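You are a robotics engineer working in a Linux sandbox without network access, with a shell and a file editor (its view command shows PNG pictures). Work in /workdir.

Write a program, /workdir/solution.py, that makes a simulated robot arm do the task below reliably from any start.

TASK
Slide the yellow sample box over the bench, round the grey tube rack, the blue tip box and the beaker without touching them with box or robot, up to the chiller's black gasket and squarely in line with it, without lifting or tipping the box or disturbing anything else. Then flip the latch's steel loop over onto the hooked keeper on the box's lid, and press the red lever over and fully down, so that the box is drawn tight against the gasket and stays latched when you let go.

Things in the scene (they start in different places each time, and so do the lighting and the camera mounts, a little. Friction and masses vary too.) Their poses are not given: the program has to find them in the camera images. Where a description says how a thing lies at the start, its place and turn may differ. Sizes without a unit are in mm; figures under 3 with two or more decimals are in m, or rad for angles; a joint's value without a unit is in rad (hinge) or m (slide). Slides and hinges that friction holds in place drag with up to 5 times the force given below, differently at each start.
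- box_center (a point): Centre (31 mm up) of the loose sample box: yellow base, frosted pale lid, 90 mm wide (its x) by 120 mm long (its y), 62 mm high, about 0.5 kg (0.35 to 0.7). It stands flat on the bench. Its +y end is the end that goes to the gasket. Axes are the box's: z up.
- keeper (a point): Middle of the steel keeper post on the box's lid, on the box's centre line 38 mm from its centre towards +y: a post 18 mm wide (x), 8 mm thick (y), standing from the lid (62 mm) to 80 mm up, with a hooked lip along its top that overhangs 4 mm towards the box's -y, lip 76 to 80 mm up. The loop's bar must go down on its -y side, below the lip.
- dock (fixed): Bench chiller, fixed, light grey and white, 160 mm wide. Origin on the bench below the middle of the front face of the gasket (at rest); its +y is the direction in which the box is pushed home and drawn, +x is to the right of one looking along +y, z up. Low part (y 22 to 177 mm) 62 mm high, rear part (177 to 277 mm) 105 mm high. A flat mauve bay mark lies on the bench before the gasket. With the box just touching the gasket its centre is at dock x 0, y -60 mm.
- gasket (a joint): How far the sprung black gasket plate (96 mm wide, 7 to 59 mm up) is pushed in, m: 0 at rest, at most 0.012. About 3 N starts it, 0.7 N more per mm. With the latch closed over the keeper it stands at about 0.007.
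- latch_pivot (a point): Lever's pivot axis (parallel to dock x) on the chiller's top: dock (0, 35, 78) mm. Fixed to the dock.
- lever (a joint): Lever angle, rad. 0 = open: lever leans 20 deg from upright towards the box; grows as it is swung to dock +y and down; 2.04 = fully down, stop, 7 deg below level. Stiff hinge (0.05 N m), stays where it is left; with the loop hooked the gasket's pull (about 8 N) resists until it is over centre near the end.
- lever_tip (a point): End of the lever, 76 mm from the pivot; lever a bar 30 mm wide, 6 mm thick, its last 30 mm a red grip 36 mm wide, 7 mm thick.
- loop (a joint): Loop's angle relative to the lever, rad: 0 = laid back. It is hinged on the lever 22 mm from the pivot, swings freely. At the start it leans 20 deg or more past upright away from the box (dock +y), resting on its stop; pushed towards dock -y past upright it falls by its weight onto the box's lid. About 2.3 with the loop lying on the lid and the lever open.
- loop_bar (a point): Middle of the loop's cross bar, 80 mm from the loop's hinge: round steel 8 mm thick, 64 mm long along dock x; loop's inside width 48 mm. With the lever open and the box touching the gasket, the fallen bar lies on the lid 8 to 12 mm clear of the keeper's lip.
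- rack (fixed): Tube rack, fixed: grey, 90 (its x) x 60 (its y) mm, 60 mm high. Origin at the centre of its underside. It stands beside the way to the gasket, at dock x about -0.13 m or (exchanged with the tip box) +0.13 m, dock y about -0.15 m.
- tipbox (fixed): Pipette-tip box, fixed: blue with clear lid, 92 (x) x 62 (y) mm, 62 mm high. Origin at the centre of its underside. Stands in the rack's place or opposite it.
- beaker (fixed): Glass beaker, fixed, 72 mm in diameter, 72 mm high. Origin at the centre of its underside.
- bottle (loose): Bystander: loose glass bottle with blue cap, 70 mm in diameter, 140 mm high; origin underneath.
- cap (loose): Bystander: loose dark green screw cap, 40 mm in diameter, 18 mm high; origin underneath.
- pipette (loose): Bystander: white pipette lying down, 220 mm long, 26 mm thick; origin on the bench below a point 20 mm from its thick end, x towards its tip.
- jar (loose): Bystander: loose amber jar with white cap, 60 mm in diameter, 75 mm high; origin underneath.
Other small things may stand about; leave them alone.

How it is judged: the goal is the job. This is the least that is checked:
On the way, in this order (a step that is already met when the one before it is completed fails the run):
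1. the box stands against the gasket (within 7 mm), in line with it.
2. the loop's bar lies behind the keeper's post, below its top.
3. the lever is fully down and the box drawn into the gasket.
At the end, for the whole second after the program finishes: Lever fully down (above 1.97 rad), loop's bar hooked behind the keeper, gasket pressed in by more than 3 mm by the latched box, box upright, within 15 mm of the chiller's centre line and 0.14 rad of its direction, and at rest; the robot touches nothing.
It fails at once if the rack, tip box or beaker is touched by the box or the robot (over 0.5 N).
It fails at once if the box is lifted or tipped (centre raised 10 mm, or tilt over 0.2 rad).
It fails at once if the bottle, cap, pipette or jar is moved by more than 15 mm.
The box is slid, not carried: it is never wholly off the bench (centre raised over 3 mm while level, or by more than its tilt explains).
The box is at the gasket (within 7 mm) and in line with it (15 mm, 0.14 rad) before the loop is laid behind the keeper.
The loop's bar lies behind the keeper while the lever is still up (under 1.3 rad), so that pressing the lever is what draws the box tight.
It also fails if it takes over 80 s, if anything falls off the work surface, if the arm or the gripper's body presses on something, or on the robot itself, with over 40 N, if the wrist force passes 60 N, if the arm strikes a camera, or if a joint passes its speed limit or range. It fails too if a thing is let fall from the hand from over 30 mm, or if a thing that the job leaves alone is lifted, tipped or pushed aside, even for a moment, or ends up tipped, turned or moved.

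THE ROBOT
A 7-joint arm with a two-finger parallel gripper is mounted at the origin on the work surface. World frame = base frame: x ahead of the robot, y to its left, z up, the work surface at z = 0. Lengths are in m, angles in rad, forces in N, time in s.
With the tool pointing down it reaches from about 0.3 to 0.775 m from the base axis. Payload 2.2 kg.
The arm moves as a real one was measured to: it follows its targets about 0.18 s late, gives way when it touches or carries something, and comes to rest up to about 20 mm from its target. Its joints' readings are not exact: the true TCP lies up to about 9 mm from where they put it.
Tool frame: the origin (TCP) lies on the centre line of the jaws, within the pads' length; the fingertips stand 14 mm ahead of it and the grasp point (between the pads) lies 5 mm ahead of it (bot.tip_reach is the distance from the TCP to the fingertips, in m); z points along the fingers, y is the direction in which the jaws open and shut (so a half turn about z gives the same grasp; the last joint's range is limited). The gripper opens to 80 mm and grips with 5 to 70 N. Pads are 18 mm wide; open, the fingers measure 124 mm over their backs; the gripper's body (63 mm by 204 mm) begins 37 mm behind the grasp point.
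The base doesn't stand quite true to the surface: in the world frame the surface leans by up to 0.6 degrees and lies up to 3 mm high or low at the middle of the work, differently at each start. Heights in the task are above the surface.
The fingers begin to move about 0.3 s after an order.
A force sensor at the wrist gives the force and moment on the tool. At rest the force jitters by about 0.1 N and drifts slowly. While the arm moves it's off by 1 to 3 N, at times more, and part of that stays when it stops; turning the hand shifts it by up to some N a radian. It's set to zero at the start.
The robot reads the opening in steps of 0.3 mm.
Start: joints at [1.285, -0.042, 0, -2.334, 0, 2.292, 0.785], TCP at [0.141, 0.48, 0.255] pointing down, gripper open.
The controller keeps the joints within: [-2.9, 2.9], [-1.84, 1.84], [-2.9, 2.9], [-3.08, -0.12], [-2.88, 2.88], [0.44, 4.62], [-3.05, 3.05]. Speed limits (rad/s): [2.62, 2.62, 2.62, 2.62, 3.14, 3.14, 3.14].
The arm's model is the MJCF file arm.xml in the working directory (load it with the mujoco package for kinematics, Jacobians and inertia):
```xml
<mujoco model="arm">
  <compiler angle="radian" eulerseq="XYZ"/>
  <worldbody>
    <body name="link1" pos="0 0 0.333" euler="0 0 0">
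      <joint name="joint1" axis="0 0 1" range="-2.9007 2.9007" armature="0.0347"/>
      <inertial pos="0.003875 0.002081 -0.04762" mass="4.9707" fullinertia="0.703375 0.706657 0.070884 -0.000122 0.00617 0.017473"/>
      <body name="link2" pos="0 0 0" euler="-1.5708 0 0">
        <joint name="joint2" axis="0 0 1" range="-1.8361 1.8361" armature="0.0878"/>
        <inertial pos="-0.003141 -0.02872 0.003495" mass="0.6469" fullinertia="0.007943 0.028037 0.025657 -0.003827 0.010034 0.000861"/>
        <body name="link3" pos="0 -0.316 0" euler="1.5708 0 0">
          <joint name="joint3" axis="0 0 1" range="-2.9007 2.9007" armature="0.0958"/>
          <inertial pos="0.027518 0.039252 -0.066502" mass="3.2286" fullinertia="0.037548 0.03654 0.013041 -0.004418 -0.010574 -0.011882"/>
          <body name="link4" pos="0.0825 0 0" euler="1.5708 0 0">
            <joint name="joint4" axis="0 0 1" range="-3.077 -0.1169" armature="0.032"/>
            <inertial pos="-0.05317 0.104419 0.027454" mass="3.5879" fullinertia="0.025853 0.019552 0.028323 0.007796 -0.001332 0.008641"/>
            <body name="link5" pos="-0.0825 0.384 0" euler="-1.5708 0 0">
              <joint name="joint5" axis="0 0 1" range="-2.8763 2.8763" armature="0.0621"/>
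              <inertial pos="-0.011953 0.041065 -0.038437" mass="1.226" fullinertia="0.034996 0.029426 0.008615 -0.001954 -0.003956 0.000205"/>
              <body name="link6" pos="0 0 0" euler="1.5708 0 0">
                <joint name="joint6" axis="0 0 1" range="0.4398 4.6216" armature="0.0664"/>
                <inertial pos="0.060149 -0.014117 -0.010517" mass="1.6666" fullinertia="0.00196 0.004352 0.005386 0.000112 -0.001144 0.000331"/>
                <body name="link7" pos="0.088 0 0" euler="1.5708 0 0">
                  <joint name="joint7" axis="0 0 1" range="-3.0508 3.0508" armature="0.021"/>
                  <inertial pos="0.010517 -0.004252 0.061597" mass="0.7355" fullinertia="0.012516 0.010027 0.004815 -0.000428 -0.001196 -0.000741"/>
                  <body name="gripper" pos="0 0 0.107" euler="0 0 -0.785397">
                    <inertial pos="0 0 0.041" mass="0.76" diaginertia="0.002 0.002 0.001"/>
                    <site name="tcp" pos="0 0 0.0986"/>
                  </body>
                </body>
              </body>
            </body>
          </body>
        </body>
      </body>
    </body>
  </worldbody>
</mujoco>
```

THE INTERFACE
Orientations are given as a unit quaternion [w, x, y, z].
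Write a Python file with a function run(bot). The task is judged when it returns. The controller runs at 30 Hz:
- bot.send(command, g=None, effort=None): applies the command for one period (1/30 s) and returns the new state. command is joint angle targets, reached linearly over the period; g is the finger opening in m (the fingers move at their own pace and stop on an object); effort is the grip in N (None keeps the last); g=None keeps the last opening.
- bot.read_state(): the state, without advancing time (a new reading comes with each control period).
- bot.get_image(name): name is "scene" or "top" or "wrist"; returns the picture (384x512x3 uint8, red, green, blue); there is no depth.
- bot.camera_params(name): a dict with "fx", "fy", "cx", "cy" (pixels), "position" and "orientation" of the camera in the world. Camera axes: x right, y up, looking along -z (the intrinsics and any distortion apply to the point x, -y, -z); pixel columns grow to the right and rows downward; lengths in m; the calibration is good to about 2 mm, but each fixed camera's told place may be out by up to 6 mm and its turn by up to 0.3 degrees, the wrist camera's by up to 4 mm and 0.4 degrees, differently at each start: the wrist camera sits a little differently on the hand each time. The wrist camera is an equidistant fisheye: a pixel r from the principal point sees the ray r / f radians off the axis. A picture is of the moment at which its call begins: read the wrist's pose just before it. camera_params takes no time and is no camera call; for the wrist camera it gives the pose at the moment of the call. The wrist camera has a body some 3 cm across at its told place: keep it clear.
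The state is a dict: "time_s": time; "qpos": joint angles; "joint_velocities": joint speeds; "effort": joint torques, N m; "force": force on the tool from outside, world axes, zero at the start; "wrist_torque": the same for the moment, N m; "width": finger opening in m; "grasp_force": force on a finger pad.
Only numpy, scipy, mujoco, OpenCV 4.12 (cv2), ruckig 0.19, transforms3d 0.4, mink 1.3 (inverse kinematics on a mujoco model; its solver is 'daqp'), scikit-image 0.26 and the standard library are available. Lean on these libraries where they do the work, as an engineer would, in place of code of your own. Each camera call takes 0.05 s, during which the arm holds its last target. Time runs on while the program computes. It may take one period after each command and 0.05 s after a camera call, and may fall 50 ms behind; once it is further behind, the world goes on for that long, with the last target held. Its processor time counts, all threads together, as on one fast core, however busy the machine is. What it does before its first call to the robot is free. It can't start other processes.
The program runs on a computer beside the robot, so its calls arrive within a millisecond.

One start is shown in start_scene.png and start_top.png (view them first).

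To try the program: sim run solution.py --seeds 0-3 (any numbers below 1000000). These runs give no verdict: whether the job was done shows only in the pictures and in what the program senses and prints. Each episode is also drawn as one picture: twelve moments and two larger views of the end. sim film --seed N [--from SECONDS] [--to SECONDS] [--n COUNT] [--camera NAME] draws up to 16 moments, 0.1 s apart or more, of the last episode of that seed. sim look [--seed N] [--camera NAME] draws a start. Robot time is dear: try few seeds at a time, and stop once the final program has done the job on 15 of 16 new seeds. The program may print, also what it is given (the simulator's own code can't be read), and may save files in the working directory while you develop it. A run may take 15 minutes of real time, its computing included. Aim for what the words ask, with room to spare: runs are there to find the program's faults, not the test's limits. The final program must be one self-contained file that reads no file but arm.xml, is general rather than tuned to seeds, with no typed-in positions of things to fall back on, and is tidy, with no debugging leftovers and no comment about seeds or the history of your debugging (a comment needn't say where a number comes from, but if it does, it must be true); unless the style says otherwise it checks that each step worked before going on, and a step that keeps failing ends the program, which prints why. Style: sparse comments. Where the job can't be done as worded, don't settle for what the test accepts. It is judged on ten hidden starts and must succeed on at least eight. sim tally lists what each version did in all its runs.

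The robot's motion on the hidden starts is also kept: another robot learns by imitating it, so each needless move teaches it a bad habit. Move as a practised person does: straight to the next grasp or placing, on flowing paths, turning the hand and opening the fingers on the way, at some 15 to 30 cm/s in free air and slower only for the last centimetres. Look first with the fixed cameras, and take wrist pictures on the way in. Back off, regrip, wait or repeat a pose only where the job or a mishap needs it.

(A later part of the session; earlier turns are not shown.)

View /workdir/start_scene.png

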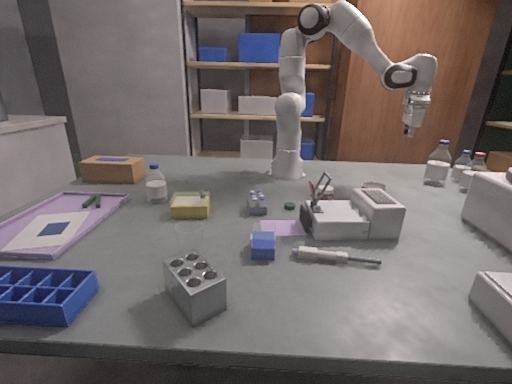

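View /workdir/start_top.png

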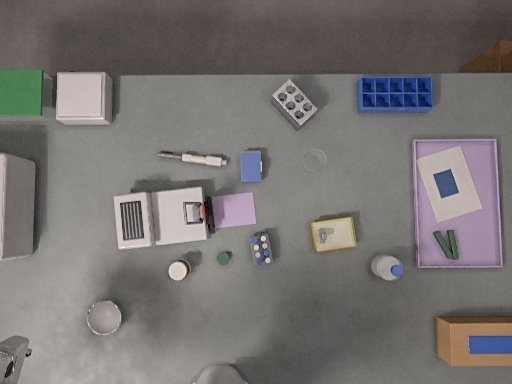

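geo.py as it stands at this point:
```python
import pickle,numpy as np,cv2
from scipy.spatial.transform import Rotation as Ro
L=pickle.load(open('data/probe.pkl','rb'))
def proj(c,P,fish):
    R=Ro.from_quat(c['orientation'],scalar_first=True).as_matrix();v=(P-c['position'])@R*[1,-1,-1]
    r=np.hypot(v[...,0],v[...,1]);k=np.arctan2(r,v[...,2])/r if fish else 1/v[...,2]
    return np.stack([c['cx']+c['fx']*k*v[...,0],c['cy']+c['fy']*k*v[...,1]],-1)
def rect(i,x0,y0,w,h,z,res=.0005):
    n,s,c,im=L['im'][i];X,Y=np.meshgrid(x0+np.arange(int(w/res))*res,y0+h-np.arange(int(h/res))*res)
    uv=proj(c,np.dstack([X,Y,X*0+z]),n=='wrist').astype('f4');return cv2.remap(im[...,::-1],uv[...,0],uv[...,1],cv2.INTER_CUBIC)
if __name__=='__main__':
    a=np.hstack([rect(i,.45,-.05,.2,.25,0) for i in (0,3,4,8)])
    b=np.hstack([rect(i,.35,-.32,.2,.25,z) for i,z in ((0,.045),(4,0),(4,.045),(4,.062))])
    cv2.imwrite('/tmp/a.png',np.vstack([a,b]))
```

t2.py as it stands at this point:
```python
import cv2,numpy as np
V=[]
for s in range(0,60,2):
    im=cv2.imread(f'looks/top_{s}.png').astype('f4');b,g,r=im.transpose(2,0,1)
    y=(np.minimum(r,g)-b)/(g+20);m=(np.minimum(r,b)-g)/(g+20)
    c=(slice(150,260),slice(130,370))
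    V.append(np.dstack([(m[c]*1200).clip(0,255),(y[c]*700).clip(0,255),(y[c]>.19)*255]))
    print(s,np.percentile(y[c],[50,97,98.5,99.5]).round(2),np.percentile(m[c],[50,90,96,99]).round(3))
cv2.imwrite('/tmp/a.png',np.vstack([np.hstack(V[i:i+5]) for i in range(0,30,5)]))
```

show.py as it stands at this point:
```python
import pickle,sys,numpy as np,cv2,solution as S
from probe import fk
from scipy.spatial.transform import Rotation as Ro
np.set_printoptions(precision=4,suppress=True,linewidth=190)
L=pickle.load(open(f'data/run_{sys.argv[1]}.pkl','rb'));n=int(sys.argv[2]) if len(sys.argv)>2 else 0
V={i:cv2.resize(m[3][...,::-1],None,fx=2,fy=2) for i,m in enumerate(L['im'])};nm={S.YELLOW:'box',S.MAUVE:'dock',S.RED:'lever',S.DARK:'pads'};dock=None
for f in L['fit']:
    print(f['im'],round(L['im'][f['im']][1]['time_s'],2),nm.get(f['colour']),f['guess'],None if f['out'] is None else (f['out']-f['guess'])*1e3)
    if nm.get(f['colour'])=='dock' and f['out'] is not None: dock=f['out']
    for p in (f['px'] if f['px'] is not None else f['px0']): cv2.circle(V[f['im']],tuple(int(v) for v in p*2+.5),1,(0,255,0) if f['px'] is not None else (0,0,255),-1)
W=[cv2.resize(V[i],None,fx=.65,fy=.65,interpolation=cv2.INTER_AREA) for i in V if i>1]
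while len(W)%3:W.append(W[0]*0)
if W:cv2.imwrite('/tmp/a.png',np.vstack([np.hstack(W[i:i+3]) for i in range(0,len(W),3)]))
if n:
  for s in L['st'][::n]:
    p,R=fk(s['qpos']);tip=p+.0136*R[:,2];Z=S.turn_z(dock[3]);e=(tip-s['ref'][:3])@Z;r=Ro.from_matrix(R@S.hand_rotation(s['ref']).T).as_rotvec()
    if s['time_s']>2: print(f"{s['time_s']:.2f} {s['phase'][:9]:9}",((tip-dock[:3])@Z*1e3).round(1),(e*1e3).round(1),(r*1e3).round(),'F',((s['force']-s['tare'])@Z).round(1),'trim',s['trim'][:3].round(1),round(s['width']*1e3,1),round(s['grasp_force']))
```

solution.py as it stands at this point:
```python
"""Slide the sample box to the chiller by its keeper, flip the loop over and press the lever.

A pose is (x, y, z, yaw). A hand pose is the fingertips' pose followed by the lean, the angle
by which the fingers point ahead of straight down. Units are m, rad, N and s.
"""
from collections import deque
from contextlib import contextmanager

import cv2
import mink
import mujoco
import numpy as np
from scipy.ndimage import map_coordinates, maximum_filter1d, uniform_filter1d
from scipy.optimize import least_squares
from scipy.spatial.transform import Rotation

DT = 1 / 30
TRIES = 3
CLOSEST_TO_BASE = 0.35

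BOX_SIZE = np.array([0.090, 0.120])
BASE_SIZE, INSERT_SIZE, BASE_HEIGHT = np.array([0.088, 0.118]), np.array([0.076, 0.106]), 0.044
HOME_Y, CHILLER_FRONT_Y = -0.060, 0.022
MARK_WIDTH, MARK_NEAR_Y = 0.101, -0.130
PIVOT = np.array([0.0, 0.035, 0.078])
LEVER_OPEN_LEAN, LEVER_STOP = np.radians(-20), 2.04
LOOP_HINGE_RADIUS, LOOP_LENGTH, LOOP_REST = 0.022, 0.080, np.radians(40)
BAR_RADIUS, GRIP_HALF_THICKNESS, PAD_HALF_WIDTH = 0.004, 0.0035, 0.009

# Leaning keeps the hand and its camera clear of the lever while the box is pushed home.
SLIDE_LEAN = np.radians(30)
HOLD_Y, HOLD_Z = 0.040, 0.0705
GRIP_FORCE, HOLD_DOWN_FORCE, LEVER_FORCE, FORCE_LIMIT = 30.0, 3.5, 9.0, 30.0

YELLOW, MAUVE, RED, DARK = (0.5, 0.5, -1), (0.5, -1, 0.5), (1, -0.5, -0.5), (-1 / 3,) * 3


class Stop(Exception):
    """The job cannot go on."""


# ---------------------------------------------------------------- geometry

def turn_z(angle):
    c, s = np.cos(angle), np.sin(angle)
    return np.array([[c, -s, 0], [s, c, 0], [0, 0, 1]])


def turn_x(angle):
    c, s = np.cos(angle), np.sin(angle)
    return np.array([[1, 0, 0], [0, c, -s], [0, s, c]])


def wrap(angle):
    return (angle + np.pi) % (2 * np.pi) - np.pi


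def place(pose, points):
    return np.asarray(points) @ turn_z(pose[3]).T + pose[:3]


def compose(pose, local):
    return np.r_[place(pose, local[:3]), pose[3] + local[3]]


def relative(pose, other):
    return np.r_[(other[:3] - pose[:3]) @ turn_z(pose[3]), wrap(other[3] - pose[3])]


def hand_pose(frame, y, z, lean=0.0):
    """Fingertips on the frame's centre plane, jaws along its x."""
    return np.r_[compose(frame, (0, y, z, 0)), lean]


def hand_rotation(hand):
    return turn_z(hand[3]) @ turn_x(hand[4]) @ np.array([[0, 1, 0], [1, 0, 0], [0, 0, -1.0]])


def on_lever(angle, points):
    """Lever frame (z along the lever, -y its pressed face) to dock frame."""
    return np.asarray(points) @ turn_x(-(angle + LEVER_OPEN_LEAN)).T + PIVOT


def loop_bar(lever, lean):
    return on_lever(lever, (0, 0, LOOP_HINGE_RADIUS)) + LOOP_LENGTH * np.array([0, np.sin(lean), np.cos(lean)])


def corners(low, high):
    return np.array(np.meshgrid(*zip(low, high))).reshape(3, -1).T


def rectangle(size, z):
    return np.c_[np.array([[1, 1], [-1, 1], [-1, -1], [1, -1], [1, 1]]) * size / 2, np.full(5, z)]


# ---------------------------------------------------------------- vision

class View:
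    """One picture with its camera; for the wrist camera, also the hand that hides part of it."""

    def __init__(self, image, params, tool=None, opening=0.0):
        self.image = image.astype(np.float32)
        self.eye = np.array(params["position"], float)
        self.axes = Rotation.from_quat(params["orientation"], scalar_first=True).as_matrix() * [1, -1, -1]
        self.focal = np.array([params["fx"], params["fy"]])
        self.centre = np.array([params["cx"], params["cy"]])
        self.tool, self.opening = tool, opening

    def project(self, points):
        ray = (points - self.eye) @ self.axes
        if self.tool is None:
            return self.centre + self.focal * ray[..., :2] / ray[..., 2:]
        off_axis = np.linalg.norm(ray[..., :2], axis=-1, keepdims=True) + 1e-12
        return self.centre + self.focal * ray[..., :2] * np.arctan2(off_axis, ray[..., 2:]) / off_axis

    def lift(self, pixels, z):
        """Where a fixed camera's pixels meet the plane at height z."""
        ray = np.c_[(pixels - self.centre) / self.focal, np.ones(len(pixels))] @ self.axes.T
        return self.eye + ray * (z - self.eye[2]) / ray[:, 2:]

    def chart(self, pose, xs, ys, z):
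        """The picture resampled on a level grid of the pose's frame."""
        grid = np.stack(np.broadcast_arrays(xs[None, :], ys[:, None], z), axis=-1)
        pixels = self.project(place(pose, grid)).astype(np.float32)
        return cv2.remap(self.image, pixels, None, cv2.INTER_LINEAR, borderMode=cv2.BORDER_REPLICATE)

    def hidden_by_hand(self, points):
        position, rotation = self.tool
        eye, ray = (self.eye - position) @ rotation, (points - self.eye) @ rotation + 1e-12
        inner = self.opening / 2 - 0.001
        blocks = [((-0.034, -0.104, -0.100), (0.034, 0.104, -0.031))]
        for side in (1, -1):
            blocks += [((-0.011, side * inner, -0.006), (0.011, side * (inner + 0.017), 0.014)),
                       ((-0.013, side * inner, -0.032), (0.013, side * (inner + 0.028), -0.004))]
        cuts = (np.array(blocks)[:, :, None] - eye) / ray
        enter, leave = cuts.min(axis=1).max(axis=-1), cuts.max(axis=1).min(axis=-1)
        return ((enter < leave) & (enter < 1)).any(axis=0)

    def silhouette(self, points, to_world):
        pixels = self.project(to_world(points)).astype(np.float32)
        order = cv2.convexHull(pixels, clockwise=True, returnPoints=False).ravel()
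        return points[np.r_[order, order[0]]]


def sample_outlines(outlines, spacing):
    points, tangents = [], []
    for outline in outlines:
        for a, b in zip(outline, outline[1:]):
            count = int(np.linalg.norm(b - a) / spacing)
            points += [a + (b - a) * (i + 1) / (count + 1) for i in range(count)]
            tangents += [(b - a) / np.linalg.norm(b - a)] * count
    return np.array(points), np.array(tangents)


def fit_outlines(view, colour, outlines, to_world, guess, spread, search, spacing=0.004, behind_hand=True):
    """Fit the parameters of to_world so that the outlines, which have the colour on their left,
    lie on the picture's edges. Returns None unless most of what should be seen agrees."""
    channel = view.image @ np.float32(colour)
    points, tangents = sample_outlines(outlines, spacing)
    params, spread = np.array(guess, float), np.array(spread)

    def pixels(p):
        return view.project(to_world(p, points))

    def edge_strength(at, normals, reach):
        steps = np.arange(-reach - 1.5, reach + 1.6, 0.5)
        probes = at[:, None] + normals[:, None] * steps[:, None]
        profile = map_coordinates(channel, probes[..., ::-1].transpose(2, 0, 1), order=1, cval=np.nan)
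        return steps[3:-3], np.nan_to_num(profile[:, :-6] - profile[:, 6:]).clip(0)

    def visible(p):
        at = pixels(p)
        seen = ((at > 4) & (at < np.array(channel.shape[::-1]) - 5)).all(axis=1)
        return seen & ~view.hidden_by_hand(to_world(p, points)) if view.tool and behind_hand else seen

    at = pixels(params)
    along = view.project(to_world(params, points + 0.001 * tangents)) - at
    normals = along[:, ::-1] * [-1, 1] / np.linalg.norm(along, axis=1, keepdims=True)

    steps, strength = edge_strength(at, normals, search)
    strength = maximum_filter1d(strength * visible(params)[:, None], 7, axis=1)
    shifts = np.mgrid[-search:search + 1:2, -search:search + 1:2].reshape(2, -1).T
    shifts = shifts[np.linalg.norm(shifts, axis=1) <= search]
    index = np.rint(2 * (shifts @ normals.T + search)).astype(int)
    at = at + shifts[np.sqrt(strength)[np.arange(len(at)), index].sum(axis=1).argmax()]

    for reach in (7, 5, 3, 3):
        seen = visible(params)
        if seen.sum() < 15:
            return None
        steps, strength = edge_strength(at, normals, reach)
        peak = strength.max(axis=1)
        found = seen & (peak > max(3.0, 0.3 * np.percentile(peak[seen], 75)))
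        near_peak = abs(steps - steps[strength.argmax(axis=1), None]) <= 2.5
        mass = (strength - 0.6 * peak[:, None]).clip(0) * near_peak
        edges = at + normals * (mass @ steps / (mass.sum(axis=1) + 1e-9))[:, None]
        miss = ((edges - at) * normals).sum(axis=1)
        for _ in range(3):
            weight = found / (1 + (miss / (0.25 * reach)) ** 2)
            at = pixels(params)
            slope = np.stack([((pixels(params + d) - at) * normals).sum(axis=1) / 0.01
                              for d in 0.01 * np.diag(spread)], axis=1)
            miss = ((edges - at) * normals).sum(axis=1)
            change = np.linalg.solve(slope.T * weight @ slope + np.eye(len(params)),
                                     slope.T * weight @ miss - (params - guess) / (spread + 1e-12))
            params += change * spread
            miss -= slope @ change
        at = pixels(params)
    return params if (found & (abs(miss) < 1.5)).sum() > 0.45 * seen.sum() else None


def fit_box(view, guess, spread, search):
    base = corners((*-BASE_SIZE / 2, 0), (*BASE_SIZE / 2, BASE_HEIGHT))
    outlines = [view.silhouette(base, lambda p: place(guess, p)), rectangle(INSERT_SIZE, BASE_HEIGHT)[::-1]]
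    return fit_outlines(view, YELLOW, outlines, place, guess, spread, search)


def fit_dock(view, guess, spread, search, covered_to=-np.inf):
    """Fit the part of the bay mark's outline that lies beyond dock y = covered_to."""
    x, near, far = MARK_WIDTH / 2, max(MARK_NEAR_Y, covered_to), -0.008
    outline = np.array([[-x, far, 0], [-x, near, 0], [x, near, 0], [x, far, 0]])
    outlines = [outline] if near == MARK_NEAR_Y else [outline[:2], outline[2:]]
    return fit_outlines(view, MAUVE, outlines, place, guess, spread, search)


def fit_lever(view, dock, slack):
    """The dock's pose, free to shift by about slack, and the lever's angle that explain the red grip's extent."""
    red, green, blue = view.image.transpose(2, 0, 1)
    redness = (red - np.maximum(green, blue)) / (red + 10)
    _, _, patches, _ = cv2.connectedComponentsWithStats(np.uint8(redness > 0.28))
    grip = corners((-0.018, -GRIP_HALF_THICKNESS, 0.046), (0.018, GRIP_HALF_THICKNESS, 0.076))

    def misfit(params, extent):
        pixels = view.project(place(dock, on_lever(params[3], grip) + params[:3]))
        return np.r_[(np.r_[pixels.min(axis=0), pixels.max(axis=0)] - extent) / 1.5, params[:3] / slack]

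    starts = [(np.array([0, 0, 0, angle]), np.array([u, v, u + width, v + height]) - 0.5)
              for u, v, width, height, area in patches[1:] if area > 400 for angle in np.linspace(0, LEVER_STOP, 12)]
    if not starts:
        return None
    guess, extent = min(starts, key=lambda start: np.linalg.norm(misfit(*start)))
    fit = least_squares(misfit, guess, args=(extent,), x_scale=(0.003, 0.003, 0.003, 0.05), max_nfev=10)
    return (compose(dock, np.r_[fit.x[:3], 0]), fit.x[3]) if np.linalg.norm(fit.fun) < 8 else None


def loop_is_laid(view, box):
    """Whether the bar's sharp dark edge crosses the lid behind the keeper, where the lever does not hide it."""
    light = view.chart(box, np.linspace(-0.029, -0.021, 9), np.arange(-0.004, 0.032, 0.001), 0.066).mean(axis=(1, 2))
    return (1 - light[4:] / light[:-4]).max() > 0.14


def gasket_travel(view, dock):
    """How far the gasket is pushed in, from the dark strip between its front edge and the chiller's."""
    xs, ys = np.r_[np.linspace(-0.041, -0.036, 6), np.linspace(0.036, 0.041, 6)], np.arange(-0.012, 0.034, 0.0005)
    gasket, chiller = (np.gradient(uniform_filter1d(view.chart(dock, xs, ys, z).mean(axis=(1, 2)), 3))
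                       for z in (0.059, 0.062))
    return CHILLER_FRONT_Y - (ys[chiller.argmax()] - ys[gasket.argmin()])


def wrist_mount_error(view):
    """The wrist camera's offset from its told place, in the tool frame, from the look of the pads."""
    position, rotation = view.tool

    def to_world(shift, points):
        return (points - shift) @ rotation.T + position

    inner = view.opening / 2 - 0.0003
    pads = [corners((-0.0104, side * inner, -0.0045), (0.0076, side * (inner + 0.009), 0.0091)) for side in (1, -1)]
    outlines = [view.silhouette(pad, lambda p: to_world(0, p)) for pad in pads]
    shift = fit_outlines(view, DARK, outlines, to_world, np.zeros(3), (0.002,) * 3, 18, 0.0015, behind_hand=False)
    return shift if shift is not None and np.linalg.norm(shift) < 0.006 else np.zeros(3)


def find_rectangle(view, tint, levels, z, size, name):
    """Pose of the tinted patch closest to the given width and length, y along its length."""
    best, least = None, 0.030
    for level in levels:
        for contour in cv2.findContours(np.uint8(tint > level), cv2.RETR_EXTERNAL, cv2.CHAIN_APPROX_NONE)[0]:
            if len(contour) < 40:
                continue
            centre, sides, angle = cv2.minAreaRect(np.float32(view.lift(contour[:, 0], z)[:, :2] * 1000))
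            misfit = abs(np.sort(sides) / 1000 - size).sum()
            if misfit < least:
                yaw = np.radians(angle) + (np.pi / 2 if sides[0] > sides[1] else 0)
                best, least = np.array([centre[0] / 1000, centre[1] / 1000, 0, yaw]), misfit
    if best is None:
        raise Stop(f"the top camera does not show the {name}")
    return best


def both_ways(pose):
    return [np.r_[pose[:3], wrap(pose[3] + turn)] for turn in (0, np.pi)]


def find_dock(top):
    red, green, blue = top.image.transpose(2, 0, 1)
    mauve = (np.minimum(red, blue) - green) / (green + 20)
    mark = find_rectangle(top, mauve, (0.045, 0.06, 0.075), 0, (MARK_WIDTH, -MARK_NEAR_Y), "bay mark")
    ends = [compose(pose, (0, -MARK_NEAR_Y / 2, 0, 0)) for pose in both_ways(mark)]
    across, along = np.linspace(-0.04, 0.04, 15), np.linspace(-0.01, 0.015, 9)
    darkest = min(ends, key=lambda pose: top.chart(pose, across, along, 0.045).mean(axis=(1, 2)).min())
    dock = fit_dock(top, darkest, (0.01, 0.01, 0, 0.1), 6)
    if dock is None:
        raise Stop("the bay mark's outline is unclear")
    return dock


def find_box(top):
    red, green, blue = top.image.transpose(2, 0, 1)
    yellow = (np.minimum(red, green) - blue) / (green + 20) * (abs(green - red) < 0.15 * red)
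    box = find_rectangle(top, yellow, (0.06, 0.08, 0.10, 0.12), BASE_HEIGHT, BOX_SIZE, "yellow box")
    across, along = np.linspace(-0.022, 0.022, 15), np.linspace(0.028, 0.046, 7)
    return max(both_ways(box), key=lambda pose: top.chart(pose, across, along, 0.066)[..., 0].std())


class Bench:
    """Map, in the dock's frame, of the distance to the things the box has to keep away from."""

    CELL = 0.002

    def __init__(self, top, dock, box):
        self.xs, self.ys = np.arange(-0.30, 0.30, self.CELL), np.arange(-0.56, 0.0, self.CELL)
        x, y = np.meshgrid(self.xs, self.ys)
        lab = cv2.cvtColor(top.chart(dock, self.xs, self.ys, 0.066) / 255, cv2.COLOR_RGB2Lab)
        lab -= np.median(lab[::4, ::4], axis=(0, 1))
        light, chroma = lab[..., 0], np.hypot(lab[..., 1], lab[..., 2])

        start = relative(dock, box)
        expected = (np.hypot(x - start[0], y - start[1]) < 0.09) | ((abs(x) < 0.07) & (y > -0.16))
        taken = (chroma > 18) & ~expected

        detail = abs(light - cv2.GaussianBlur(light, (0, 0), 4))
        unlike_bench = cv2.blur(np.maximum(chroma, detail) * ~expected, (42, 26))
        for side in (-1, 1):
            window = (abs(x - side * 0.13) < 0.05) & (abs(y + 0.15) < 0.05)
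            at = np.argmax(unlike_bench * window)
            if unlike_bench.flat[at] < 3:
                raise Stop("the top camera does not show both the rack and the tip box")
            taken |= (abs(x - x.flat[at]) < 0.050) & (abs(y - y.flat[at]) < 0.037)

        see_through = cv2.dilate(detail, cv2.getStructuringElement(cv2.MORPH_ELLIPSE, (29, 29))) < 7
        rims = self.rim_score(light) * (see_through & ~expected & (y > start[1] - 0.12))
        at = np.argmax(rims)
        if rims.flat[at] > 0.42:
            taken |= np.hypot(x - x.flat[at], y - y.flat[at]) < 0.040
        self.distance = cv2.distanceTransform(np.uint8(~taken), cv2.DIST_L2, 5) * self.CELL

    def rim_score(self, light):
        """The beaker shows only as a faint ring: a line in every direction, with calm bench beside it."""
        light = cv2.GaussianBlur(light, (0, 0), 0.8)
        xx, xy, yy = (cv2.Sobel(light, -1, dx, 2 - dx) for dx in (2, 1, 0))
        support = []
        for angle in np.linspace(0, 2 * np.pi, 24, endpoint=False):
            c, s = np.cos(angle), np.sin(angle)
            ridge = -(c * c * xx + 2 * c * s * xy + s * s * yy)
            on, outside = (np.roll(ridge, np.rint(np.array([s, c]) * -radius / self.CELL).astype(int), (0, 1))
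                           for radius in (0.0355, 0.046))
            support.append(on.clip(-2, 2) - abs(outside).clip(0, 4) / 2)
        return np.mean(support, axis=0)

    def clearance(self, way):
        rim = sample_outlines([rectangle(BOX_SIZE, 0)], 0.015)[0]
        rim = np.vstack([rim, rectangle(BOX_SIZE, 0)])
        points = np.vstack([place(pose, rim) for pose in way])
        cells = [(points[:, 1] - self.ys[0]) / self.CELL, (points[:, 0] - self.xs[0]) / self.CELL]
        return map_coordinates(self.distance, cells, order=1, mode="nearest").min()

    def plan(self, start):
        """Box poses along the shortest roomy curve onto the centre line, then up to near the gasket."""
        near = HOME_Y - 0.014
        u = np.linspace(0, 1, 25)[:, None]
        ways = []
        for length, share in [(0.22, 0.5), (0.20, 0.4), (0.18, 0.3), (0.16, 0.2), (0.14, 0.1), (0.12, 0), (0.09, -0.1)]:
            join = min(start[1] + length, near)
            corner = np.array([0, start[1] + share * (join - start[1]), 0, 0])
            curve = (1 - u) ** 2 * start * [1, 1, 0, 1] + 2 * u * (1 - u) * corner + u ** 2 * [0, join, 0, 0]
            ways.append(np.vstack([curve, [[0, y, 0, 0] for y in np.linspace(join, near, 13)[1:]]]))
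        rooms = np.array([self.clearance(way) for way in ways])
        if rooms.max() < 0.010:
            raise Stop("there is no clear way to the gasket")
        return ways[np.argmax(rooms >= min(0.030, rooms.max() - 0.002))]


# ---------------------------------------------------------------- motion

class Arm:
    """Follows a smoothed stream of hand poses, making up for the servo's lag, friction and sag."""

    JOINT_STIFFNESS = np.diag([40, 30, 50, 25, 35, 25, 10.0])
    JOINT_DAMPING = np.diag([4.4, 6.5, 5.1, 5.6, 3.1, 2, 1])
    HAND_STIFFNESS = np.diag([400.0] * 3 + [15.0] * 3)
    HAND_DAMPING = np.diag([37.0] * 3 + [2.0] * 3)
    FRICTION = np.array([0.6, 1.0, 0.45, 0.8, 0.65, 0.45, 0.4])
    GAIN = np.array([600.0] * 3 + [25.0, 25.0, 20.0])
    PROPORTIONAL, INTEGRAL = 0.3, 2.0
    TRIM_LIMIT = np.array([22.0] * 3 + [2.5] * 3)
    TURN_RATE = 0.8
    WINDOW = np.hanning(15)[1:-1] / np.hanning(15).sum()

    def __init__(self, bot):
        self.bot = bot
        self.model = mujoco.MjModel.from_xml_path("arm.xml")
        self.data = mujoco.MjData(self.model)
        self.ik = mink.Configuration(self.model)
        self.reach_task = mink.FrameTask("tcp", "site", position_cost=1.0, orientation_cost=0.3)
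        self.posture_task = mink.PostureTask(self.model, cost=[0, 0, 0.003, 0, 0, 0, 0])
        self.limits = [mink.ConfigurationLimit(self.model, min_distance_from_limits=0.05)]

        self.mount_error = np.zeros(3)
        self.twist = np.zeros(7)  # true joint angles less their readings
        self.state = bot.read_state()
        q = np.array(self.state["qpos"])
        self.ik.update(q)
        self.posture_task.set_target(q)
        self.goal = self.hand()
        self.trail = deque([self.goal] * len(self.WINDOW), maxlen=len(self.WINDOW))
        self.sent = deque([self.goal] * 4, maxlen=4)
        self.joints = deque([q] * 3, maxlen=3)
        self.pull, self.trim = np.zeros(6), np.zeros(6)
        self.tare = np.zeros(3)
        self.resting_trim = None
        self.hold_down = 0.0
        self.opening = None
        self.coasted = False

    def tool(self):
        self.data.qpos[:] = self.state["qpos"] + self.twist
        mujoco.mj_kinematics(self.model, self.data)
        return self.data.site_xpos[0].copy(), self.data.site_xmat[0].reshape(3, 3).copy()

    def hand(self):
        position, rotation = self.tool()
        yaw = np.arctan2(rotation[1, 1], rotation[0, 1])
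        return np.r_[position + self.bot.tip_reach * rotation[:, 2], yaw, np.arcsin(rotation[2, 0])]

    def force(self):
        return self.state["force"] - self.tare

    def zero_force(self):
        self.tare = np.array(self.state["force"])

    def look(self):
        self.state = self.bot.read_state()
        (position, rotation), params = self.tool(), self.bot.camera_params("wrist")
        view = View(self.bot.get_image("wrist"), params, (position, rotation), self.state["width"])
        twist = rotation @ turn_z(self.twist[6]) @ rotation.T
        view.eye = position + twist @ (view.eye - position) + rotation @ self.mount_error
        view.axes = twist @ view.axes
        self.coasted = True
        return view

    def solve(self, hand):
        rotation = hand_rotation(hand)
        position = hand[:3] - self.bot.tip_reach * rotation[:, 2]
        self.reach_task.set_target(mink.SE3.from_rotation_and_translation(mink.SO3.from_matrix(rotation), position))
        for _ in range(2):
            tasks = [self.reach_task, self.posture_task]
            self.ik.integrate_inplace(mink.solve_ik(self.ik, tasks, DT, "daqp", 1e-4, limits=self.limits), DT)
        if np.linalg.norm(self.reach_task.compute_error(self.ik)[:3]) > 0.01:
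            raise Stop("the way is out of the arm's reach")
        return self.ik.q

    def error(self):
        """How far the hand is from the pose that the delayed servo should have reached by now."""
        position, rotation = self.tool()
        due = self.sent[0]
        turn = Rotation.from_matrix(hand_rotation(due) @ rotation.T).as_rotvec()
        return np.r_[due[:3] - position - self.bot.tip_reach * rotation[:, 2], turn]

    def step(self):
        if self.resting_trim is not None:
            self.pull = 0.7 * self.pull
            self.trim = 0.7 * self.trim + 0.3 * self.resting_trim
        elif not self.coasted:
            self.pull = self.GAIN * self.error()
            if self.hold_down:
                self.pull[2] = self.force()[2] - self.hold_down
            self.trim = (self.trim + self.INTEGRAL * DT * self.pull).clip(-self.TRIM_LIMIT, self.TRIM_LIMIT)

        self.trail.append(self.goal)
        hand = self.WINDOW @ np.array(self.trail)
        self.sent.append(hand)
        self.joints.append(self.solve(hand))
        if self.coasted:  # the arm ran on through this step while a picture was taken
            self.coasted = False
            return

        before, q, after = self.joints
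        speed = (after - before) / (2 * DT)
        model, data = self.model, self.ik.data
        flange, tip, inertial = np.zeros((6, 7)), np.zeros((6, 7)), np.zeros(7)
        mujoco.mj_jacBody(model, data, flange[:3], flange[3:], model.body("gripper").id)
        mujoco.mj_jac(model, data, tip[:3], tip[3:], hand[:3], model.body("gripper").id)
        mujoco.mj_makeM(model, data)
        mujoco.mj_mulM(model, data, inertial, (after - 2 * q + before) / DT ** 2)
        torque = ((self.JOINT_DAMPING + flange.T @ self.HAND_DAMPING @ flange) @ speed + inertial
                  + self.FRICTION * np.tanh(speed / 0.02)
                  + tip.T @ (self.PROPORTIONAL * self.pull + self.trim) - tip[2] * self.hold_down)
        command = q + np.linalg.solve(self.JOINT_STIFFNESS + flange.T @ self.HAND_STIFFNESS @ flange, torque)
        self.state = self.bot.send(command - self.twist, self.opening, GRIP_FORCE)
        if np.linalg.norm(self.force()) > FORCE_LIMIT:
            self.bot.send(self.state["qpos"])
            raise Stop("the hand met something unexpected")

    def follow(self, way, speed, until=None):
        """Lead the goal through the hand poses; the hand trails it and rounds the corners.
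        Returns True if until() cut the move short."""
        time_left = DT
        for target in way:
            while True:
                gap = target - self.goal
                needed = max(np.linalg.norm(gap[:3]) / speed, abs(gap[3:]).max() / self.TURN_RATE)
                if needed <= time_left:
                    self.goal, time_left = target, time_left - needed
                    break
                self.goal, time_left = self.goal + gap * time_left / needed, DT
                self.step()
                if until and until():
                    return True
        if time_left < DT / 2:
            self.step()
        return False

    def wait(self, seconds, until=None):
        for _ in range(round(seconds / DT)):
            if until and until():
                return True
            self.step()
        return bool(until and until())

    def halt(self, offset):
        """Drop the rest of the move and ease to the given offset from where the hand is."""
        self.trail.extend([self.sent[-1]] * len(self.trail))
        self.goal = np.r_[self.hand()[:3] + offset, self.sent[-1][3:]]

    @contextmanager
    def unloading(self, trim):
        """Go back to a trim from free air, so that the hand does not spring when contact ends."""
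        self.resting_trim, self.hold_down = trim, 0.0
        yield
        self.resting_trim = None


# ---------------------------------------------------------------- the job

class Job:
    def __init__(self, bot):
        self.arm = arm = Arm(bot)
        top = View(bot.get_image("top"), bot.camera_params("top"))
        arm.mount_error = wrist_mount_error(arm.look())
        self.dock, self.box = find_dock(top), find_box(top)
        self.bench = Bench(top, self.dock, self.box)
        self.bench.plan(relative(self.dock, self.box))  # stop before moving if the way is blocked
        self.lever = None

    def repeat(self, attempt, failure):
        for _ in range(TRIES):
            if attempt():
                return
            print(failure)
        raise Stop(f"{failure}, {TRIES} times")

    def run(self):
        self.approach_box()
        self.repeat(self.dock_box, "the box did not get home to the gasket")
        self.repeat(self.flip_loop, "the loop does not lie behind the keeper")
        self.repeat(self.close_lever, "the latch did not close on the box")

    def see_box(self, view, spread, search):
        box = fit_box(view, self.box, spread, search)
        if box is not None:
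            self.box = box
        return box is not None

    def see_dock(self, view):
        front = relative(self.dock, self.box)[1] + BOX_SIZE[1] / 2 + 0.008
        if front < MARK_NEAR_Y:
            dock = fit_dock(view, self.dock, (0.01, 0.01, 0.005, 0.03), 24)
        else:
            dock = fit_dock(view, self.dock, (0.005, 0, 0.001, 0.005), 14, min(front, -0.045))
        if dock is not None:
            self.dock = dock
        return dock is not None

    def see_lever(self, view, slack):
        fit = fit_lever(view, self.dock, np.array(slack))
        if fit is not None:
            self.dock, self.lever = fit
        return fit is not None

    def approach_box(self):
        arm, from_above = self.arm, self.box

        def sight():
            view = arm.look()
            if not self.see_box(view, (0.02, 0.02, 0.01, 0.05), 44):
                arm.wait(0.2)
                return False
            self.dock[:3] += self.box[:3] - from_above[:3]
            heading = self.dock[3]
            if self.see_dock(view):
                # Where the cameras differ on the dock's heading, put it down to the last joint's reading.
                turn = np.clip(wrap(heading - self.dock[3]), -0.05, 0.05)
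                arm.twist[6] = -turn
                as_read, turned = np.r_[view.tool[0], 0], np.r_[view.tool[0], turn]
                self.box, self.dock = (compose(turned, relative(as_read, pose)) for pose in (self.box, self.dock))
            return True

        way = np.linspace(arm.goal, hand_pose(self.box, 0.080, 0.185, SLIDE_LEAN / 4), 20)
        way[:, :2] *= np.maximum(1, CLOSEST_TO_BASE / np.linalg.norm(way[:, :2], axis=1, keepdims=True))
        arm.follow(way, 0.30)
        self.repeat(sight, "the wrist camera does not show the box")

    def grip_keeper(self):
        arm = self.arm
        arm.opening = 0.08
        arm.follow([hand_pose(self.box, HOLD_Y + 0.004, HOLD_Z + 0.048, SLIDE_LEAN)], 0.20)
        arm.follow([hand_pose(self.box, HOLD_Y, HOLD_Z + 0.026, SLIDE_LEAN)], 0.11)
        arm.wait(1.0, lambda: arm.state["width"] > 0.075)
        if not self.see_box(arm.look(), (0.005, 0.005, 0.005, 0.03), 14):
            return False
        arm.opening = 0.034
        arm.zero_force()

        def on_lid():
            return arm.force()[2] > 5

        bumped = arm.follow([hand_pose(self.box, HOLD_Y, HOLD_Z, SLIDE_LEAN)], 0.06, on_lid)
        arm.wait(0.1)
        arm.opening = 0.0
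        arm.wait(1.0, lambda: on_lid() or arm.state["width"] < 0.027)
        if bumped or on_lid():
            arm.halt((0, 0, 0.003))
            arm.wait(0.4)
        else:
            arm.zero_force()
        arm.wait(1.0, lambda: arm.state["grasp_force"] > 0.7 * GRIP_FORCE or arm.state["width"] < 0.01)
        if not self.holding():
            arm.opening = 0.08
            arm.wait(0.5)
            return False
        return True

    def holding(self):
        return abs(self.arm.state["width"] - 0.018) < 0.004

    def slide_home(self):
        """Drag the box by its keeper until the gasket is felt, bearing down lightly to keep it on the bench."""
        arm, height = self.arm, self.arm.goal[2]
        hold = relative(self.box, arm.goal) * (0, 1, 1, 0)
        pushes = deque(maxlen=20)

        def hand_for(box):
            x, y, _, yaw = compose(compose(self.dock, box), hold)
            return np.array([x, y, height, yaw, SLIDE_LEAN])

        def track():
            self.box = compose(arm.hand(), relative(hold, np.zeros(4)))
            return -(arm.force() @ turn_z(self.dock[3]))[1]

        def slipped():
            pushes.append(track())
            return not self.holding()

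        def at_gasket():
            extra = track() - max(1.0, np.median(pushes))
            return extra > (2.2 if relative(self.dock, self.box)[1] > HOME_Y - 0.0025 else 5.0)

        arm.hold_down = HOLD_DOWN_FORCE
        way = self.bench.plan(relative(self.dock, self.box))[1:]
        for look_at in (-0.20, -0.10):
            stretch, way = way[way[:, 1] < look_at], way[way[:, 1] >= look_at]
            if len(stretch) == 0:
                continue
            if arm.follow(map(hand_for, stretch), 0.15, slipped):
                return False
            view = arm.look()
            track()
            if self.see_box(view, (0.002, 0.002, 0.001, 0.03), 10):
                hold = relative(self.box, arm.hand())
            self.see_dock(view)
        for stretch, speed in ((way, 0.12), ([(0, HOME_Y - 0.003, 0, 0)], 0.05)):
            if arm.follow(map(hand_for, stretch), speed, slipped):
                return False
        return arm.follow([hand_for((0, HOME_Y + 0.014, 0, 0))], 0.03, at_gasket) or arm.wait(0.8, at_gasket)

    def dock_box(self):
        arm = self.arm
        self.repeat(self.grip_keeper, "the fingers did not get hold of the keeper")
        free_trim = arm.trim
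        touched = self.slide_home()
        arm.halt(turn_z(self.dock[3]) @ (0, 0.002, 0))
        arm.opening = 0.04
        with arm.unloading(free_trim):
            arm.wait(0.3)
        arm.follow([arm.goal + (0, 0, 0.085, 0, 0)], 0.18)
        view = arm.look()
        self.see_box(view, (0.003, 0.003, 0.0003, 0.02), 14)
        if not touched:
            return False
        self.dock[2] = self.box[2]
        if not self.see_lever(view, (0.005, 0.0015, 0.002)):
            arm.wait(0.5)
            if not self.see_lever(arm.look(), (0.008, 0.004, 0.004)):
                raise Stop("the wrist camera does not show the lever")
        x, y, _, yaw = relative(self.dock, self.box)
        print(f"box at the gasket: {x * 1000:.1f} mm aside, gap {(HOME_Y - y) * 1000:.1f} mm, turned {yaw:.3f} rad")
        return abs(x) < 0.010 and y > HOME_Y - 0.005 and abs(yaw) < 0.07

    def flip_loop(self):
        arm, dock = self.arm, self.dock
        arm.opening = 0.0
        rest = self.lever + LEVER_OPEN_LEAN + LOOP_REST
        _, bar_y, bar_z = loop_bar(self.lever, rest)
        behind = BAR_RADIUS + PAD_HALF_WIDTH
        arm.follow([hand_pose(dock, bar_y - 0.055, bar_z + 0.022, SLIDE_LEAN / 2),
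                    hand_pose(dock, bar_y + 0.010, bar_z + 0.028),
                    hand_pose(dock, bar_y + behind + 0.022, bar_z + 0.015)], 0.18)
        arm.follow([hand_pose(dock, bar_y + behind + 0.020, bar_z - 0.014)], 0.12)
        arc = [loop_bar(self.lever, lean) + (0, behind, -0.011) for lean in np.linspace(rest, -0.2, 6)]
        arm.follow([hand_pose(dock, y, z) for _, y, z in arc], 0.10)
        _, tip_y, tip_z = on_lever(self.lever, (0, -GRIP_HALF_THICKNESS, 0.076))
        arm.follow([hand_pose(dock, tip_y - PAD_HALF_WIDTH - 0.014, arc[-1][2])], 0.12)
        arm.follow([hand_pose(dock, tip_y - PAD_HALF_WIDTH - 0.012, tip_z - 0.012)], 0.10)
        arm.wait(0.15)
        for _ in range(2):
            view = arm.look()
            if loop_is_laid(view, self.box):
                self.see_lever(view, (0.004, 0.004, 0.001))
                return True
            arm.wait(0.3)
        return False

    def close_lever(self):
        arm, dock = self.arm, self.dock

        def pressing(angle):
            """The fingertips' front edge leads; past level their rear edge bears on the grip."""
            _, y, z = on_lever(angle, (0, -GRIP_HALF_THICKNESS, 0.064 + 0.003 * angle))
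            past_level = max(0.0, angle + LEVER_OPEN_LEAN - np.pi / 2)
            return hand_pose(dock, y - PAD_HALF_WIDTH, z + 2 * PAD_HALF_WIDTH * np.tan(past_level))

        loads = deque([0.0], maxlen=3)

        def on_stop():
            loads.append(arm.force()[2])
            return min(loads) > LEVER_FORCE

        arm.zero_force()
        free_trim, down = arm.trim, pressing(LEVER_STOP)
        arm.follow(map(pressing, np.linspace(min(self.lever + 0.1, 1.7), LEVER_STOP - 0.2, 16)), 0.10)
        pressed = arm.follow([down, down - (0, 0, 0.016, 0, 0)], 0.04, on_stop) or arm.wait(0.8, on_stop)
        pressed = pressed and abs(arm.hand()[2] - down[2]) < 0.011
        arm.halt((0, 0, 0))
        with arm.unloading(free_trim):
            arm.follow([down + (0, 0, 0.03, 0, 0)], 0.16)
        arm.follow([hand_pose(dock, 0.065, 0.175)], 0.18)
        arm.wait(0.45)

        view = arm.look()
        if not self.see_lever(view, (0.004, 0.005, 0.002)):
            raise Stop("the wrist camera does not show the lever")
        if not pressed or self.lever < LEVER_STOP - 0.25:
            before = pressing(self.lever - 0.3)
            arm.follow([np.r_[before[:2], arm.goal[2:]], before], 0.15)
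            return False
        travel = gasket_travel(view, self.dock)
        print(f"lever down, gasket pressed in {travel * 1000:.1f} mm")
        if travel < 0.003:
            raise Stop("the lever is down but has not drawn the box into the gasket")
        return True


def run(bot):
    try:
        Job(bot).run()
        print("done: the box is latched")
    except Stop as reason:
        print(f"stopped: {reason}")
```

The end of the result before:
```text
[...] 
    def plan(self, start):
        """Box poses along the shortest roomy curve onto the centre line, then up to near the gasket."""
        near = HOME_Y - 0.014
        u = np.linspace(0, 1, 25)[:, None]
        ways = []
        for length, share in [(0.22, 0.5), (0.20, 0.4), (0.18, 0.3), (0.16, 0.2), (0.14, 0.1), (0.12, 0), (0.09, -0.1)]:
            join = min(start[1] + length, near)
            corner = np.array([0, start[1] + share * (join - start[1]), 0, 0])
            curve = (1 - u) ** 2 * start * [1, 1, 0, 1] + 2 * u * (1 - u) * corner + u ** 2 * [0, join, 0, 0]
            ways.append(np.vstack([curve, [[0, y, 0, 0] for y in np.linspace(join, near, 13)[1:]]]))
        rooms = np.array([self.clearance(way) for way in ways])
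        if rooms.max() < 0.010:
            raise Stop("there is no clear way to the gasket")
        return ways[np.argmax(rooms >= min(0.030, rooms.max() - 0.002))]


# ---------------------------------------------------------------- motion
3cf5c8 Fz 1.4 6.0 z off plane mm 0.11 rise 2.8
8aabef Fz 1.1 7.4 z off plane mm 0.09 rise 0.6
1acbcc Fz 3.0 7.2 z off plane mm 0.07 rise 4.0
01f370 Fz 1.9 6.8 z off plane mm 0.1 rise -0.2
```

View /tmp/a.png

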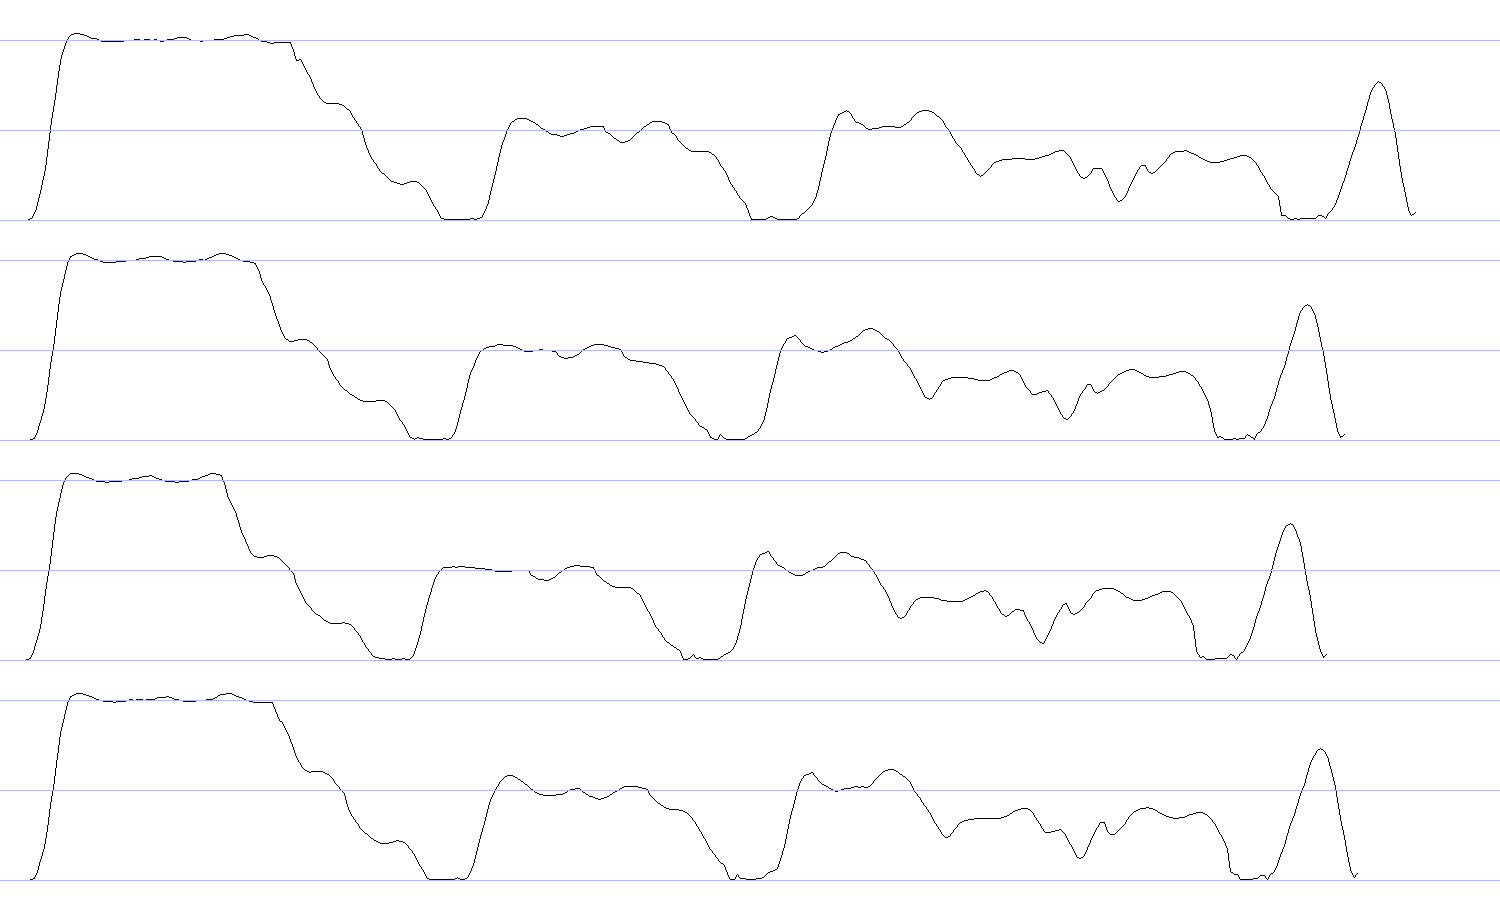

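```bash
cd /workdir; python - <<'E'
s=open('solution.py').read()
def rep(a,b):
    global s
    assert s.count(a)==1,(s.count(a),a); s=s.replace(a,b)
rep("YELLOW, MAUVE, RED, DARK = (0.5, 0.5, -1), (0.5, -1, 0.5), (1, -0.5, -0.5), (-1 / 3,) * 3","YELLOW, MAUVE, DARK = (0.5, 0.5, -1), (0.5, -1, 0.5), (-1 / 3,) * 3")
s=s.replace("behind_hand","mask_hand")
rep('''lie on the picture's edges. Returns None unless most of what should be seen agrees."""''','''lie on the picture's edges. spread is the doubt in the guess, search the range in pixels.
    Returns None if too little of what should be seen agrees."""''')
rep('''            taken |= np.hypot(x - x.flat[at], y - y.flat[at]) < 0.040
''','''            taken |= np.hypot(x - x.flat[at], y - y.flat[at]) < 0.040
        else:
            print("no beaker seen near the way")
''')
rep('''        rim = sample_outlines([rectangle(BOX_SIZE, 0)], 0.015)[0]
        rim = np.vstack([rim, rectangle(BOX_SIZE, 0)])
''','''        outline = rectangle(BOX_SIZE, 0)
        rim = np.vstack([outline, sample_outlines([outline], 0.015)[0]])
''')
rep("HOLD_Y, HOLD_Z = 0.040, 0.0705\n","HOLD_Y, HOLD_Z = 0.040, 0.0705  # fingertips in the box's frame while they hold the keeper\n")
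rep('''        taken = (chroma > 18) & ~expected

        detail''','''        taken = (chroma > 18) & ~expected

        # The rack and the tip box: the busiest or most colourful patch on each side of the way.
        detail''')
open('solution.py','w').write(s)
E
sed -i "s/S.RED:'lever',//" show.py
for s in $(seq 60 139); do f=$(sim look --seed $s --camera top | sed 's/picture: //'); mv $f looks/top_$s.png; done
cat > tv3.py <<'E'
import pickle,numpy as np,cv2,solution as S
from scipy.ndimage import map_coordinates
np.set_printoptions(precision=3,suppress=True,linewidth=170)
c=pickle.load(open('data/probe.pkl','rb'))['im'][0][2];O=[];miss=[]
for s in range(140):
    try:
        top=S.View(cv2.imread(f'looks/top_{s}.png')[...,::-1],c);d=S.find_dock(top);b=S.find_box(top);B=S.Bench(top,d,b);w=B.plan(S.relative(d,b))
        k=[top.chart(p,np.linspace(-.022,.022,15),np.linspace(.028,.046,7),.066)[...,0].std() for p in S.both_ways(b)]
        O.append(np.r_[d[[0,1,3]],S.relative(d,b)[[0,1,3]],max(k)/min(k),B.clearance(w)])
        if B.distance[int((.56-.31)/.002),int(.412/.002)]>0: miss.append(s)
    except S.Stop as e: print(s,e)
O=np.array(O);print(len(O),O.min(0),O.max(0),'beaker missed',miss,sep='\n')
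E
python tv3.py
```

```text
no beaker seen near the way
no beaker seen near the way
114 the top camera does not show the yellow box
no beaker seen near the way
139
[ 0.531 -0.057 -0.087 -0.122 -0.381 -0.251  3.05   0.023]
[ 0.656  0.25   0.124 -0.07  -0.315  0.257 21.619  0.035]
beaker missed
[11, 31, 83, 96, 106, 107, 131]
```

```bash
cd /workdir; cat > t7.py <<'E'
import cv2,numpy as np
V=[]
for s in (114,11,83,96):
    im=cv2.imread(f'looks/top_{s}.png');f=im.astype('f4');b,g,r=f.transpose(2,0,1);y=(np.minimum(r,g)-b)/(g+20)
    c=(slice(120,260),slice(200,380));V.append(np.vstack([cv2.resize(im[c],None,fx=2.5,fy=2.5),cv2.resize(np.dstack([(y[c]*1200).clip(0,255)]*3).astype('u1'),None,fx=2.5,fy=2.5)]))
cv2.imwrite('/tmp/a.png',np.hstack(V))
E
python t7.py
```

View /tmp/a.png

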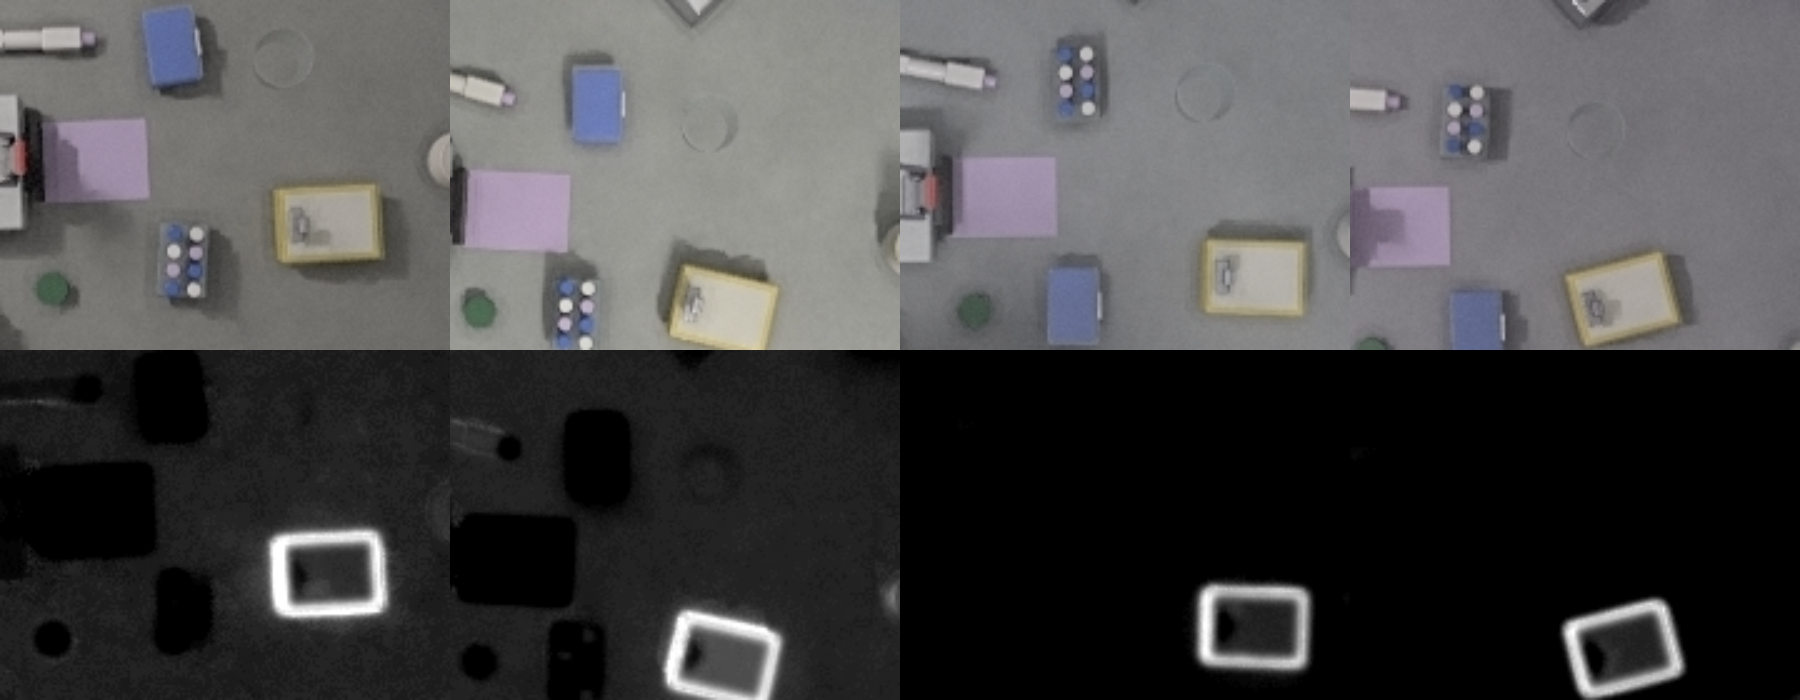

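```bash
cd /workdir; sed -i 's/(0.06, 0.08, 0.10, 0.12)/np.arange(0.06, 0.21, 0.02)/; s/(0.045, 0.06, 0.075)/np.arange(0.03, 0.10, 0.015)/' solution.py; cat >> tv3.py <<'E'
import inspect
src=inspect.getsource(S.find_rectangle).replace("    return best","    M.append(least);return best");S.M=[];exec(src,S.__dict__)
for s in range(140):
    top=S.View(cv2.imread(f'looks/top_{s}.png')[...,::-1],c);S.find_dock(top);S.find_box(top)
print('size misfit max (mark, box), limit 0.030:',np.reshape(S.M,(-1,2)).max(0))
E
python tv3.py; sim run solution.py --seeds 200-203
```

```text
no beaker seen near the way
24 the bay mark's outline is unclear
no beaker seen near the way
no beaker seen near the way
139
[ 0.531 -0.057 -0.087 -0.128 -0.381 -0.257  3.167  0.023]
[ 0.656  0.25   0.124 -0.069 -0.315  0.261 22.416  0.035]
beaker missed
[11, 31, 83, 96, 106, 107, 131]
seed 200: ran (14.61 s, 0.12 s of it while the program computed)
  peaks (forces smoothed over 0.04 s; joint_speed as a share of its limit): {'wrist_N': 11.1, 'joint_speed': 0.43}
  printed:
    box at the gasket: 2.0 mm aside, gap -0.8 mm, turned -0.011 rad
    lever down, gasket pressed in 6.0 mm
    done: the box is latched
seed 201: ran (14.94 s, 0.12 s of it while the program computed)
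  peaks (forces smoothed over 0.04 s; joint_speed as a share of its limit): {'wrist_N': 14.54, 'joint_speed': 0.38}
  printed:
    box at the gasket: 7.0 mm aside, gap -1.6 mm, turned 0.021 rad
    lever down, gasket pressed in 6.5 mm
    done: the box is latched
seed 202: ran (15.29 s, 0.14 s of it while the program computed)
  peaks (forces smoothed over 0.04 s; joint_speed as a share of its limit): {'wrist_N': 13.92, 'joint_speed': 0.37}
  printed:
    box at the gasket: 5.2 mm aside, gap -2.7 mm, turned -0.002 rad
    lever down, gasket pressed in 5.5 mm
    done: the box is latched
seed 203: ran (14.9 s, 0.12 s of it while the program computed)
  peaks (forces smoothed over 0.04 s; joint_speed as a share of its limit): {'wrist_N': 14.53, 'joint_speed': 0.37}
  printed:
    box at the gasket: 6.5 mm aside, gap -0.1 mm, turned 0.029 rad
    lever down, gasket pressed in 6.0 mm
    done: the box is latched
seed 200 drawn, picture: /workdir/pics/film_30_200.png
seed 201 drawn, picture: /workdir/pics/film_30_201.png
seed 202 drawn, picture: /workdir/pics/film_30_202.png
seed 203 drawn, picture: /workdir/pics/film_30_203.png
4 run
Traceback (most recent call last):
  File "/workdir/tv3.py", line 16, in <module>
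    top=S.View(cv2.imread(f'looks/top_{s}.png')[...,::-1],c);S.find_dock(top);S.find_box(top)
                                                             ~~~~~~~~~~~^^^^^
  File "/workdir/solution.py", line 305, in find_dock
    raise Stop("the bay mark's outline is unclear")
solution.Stop: the bay mark's outline is unclear
```

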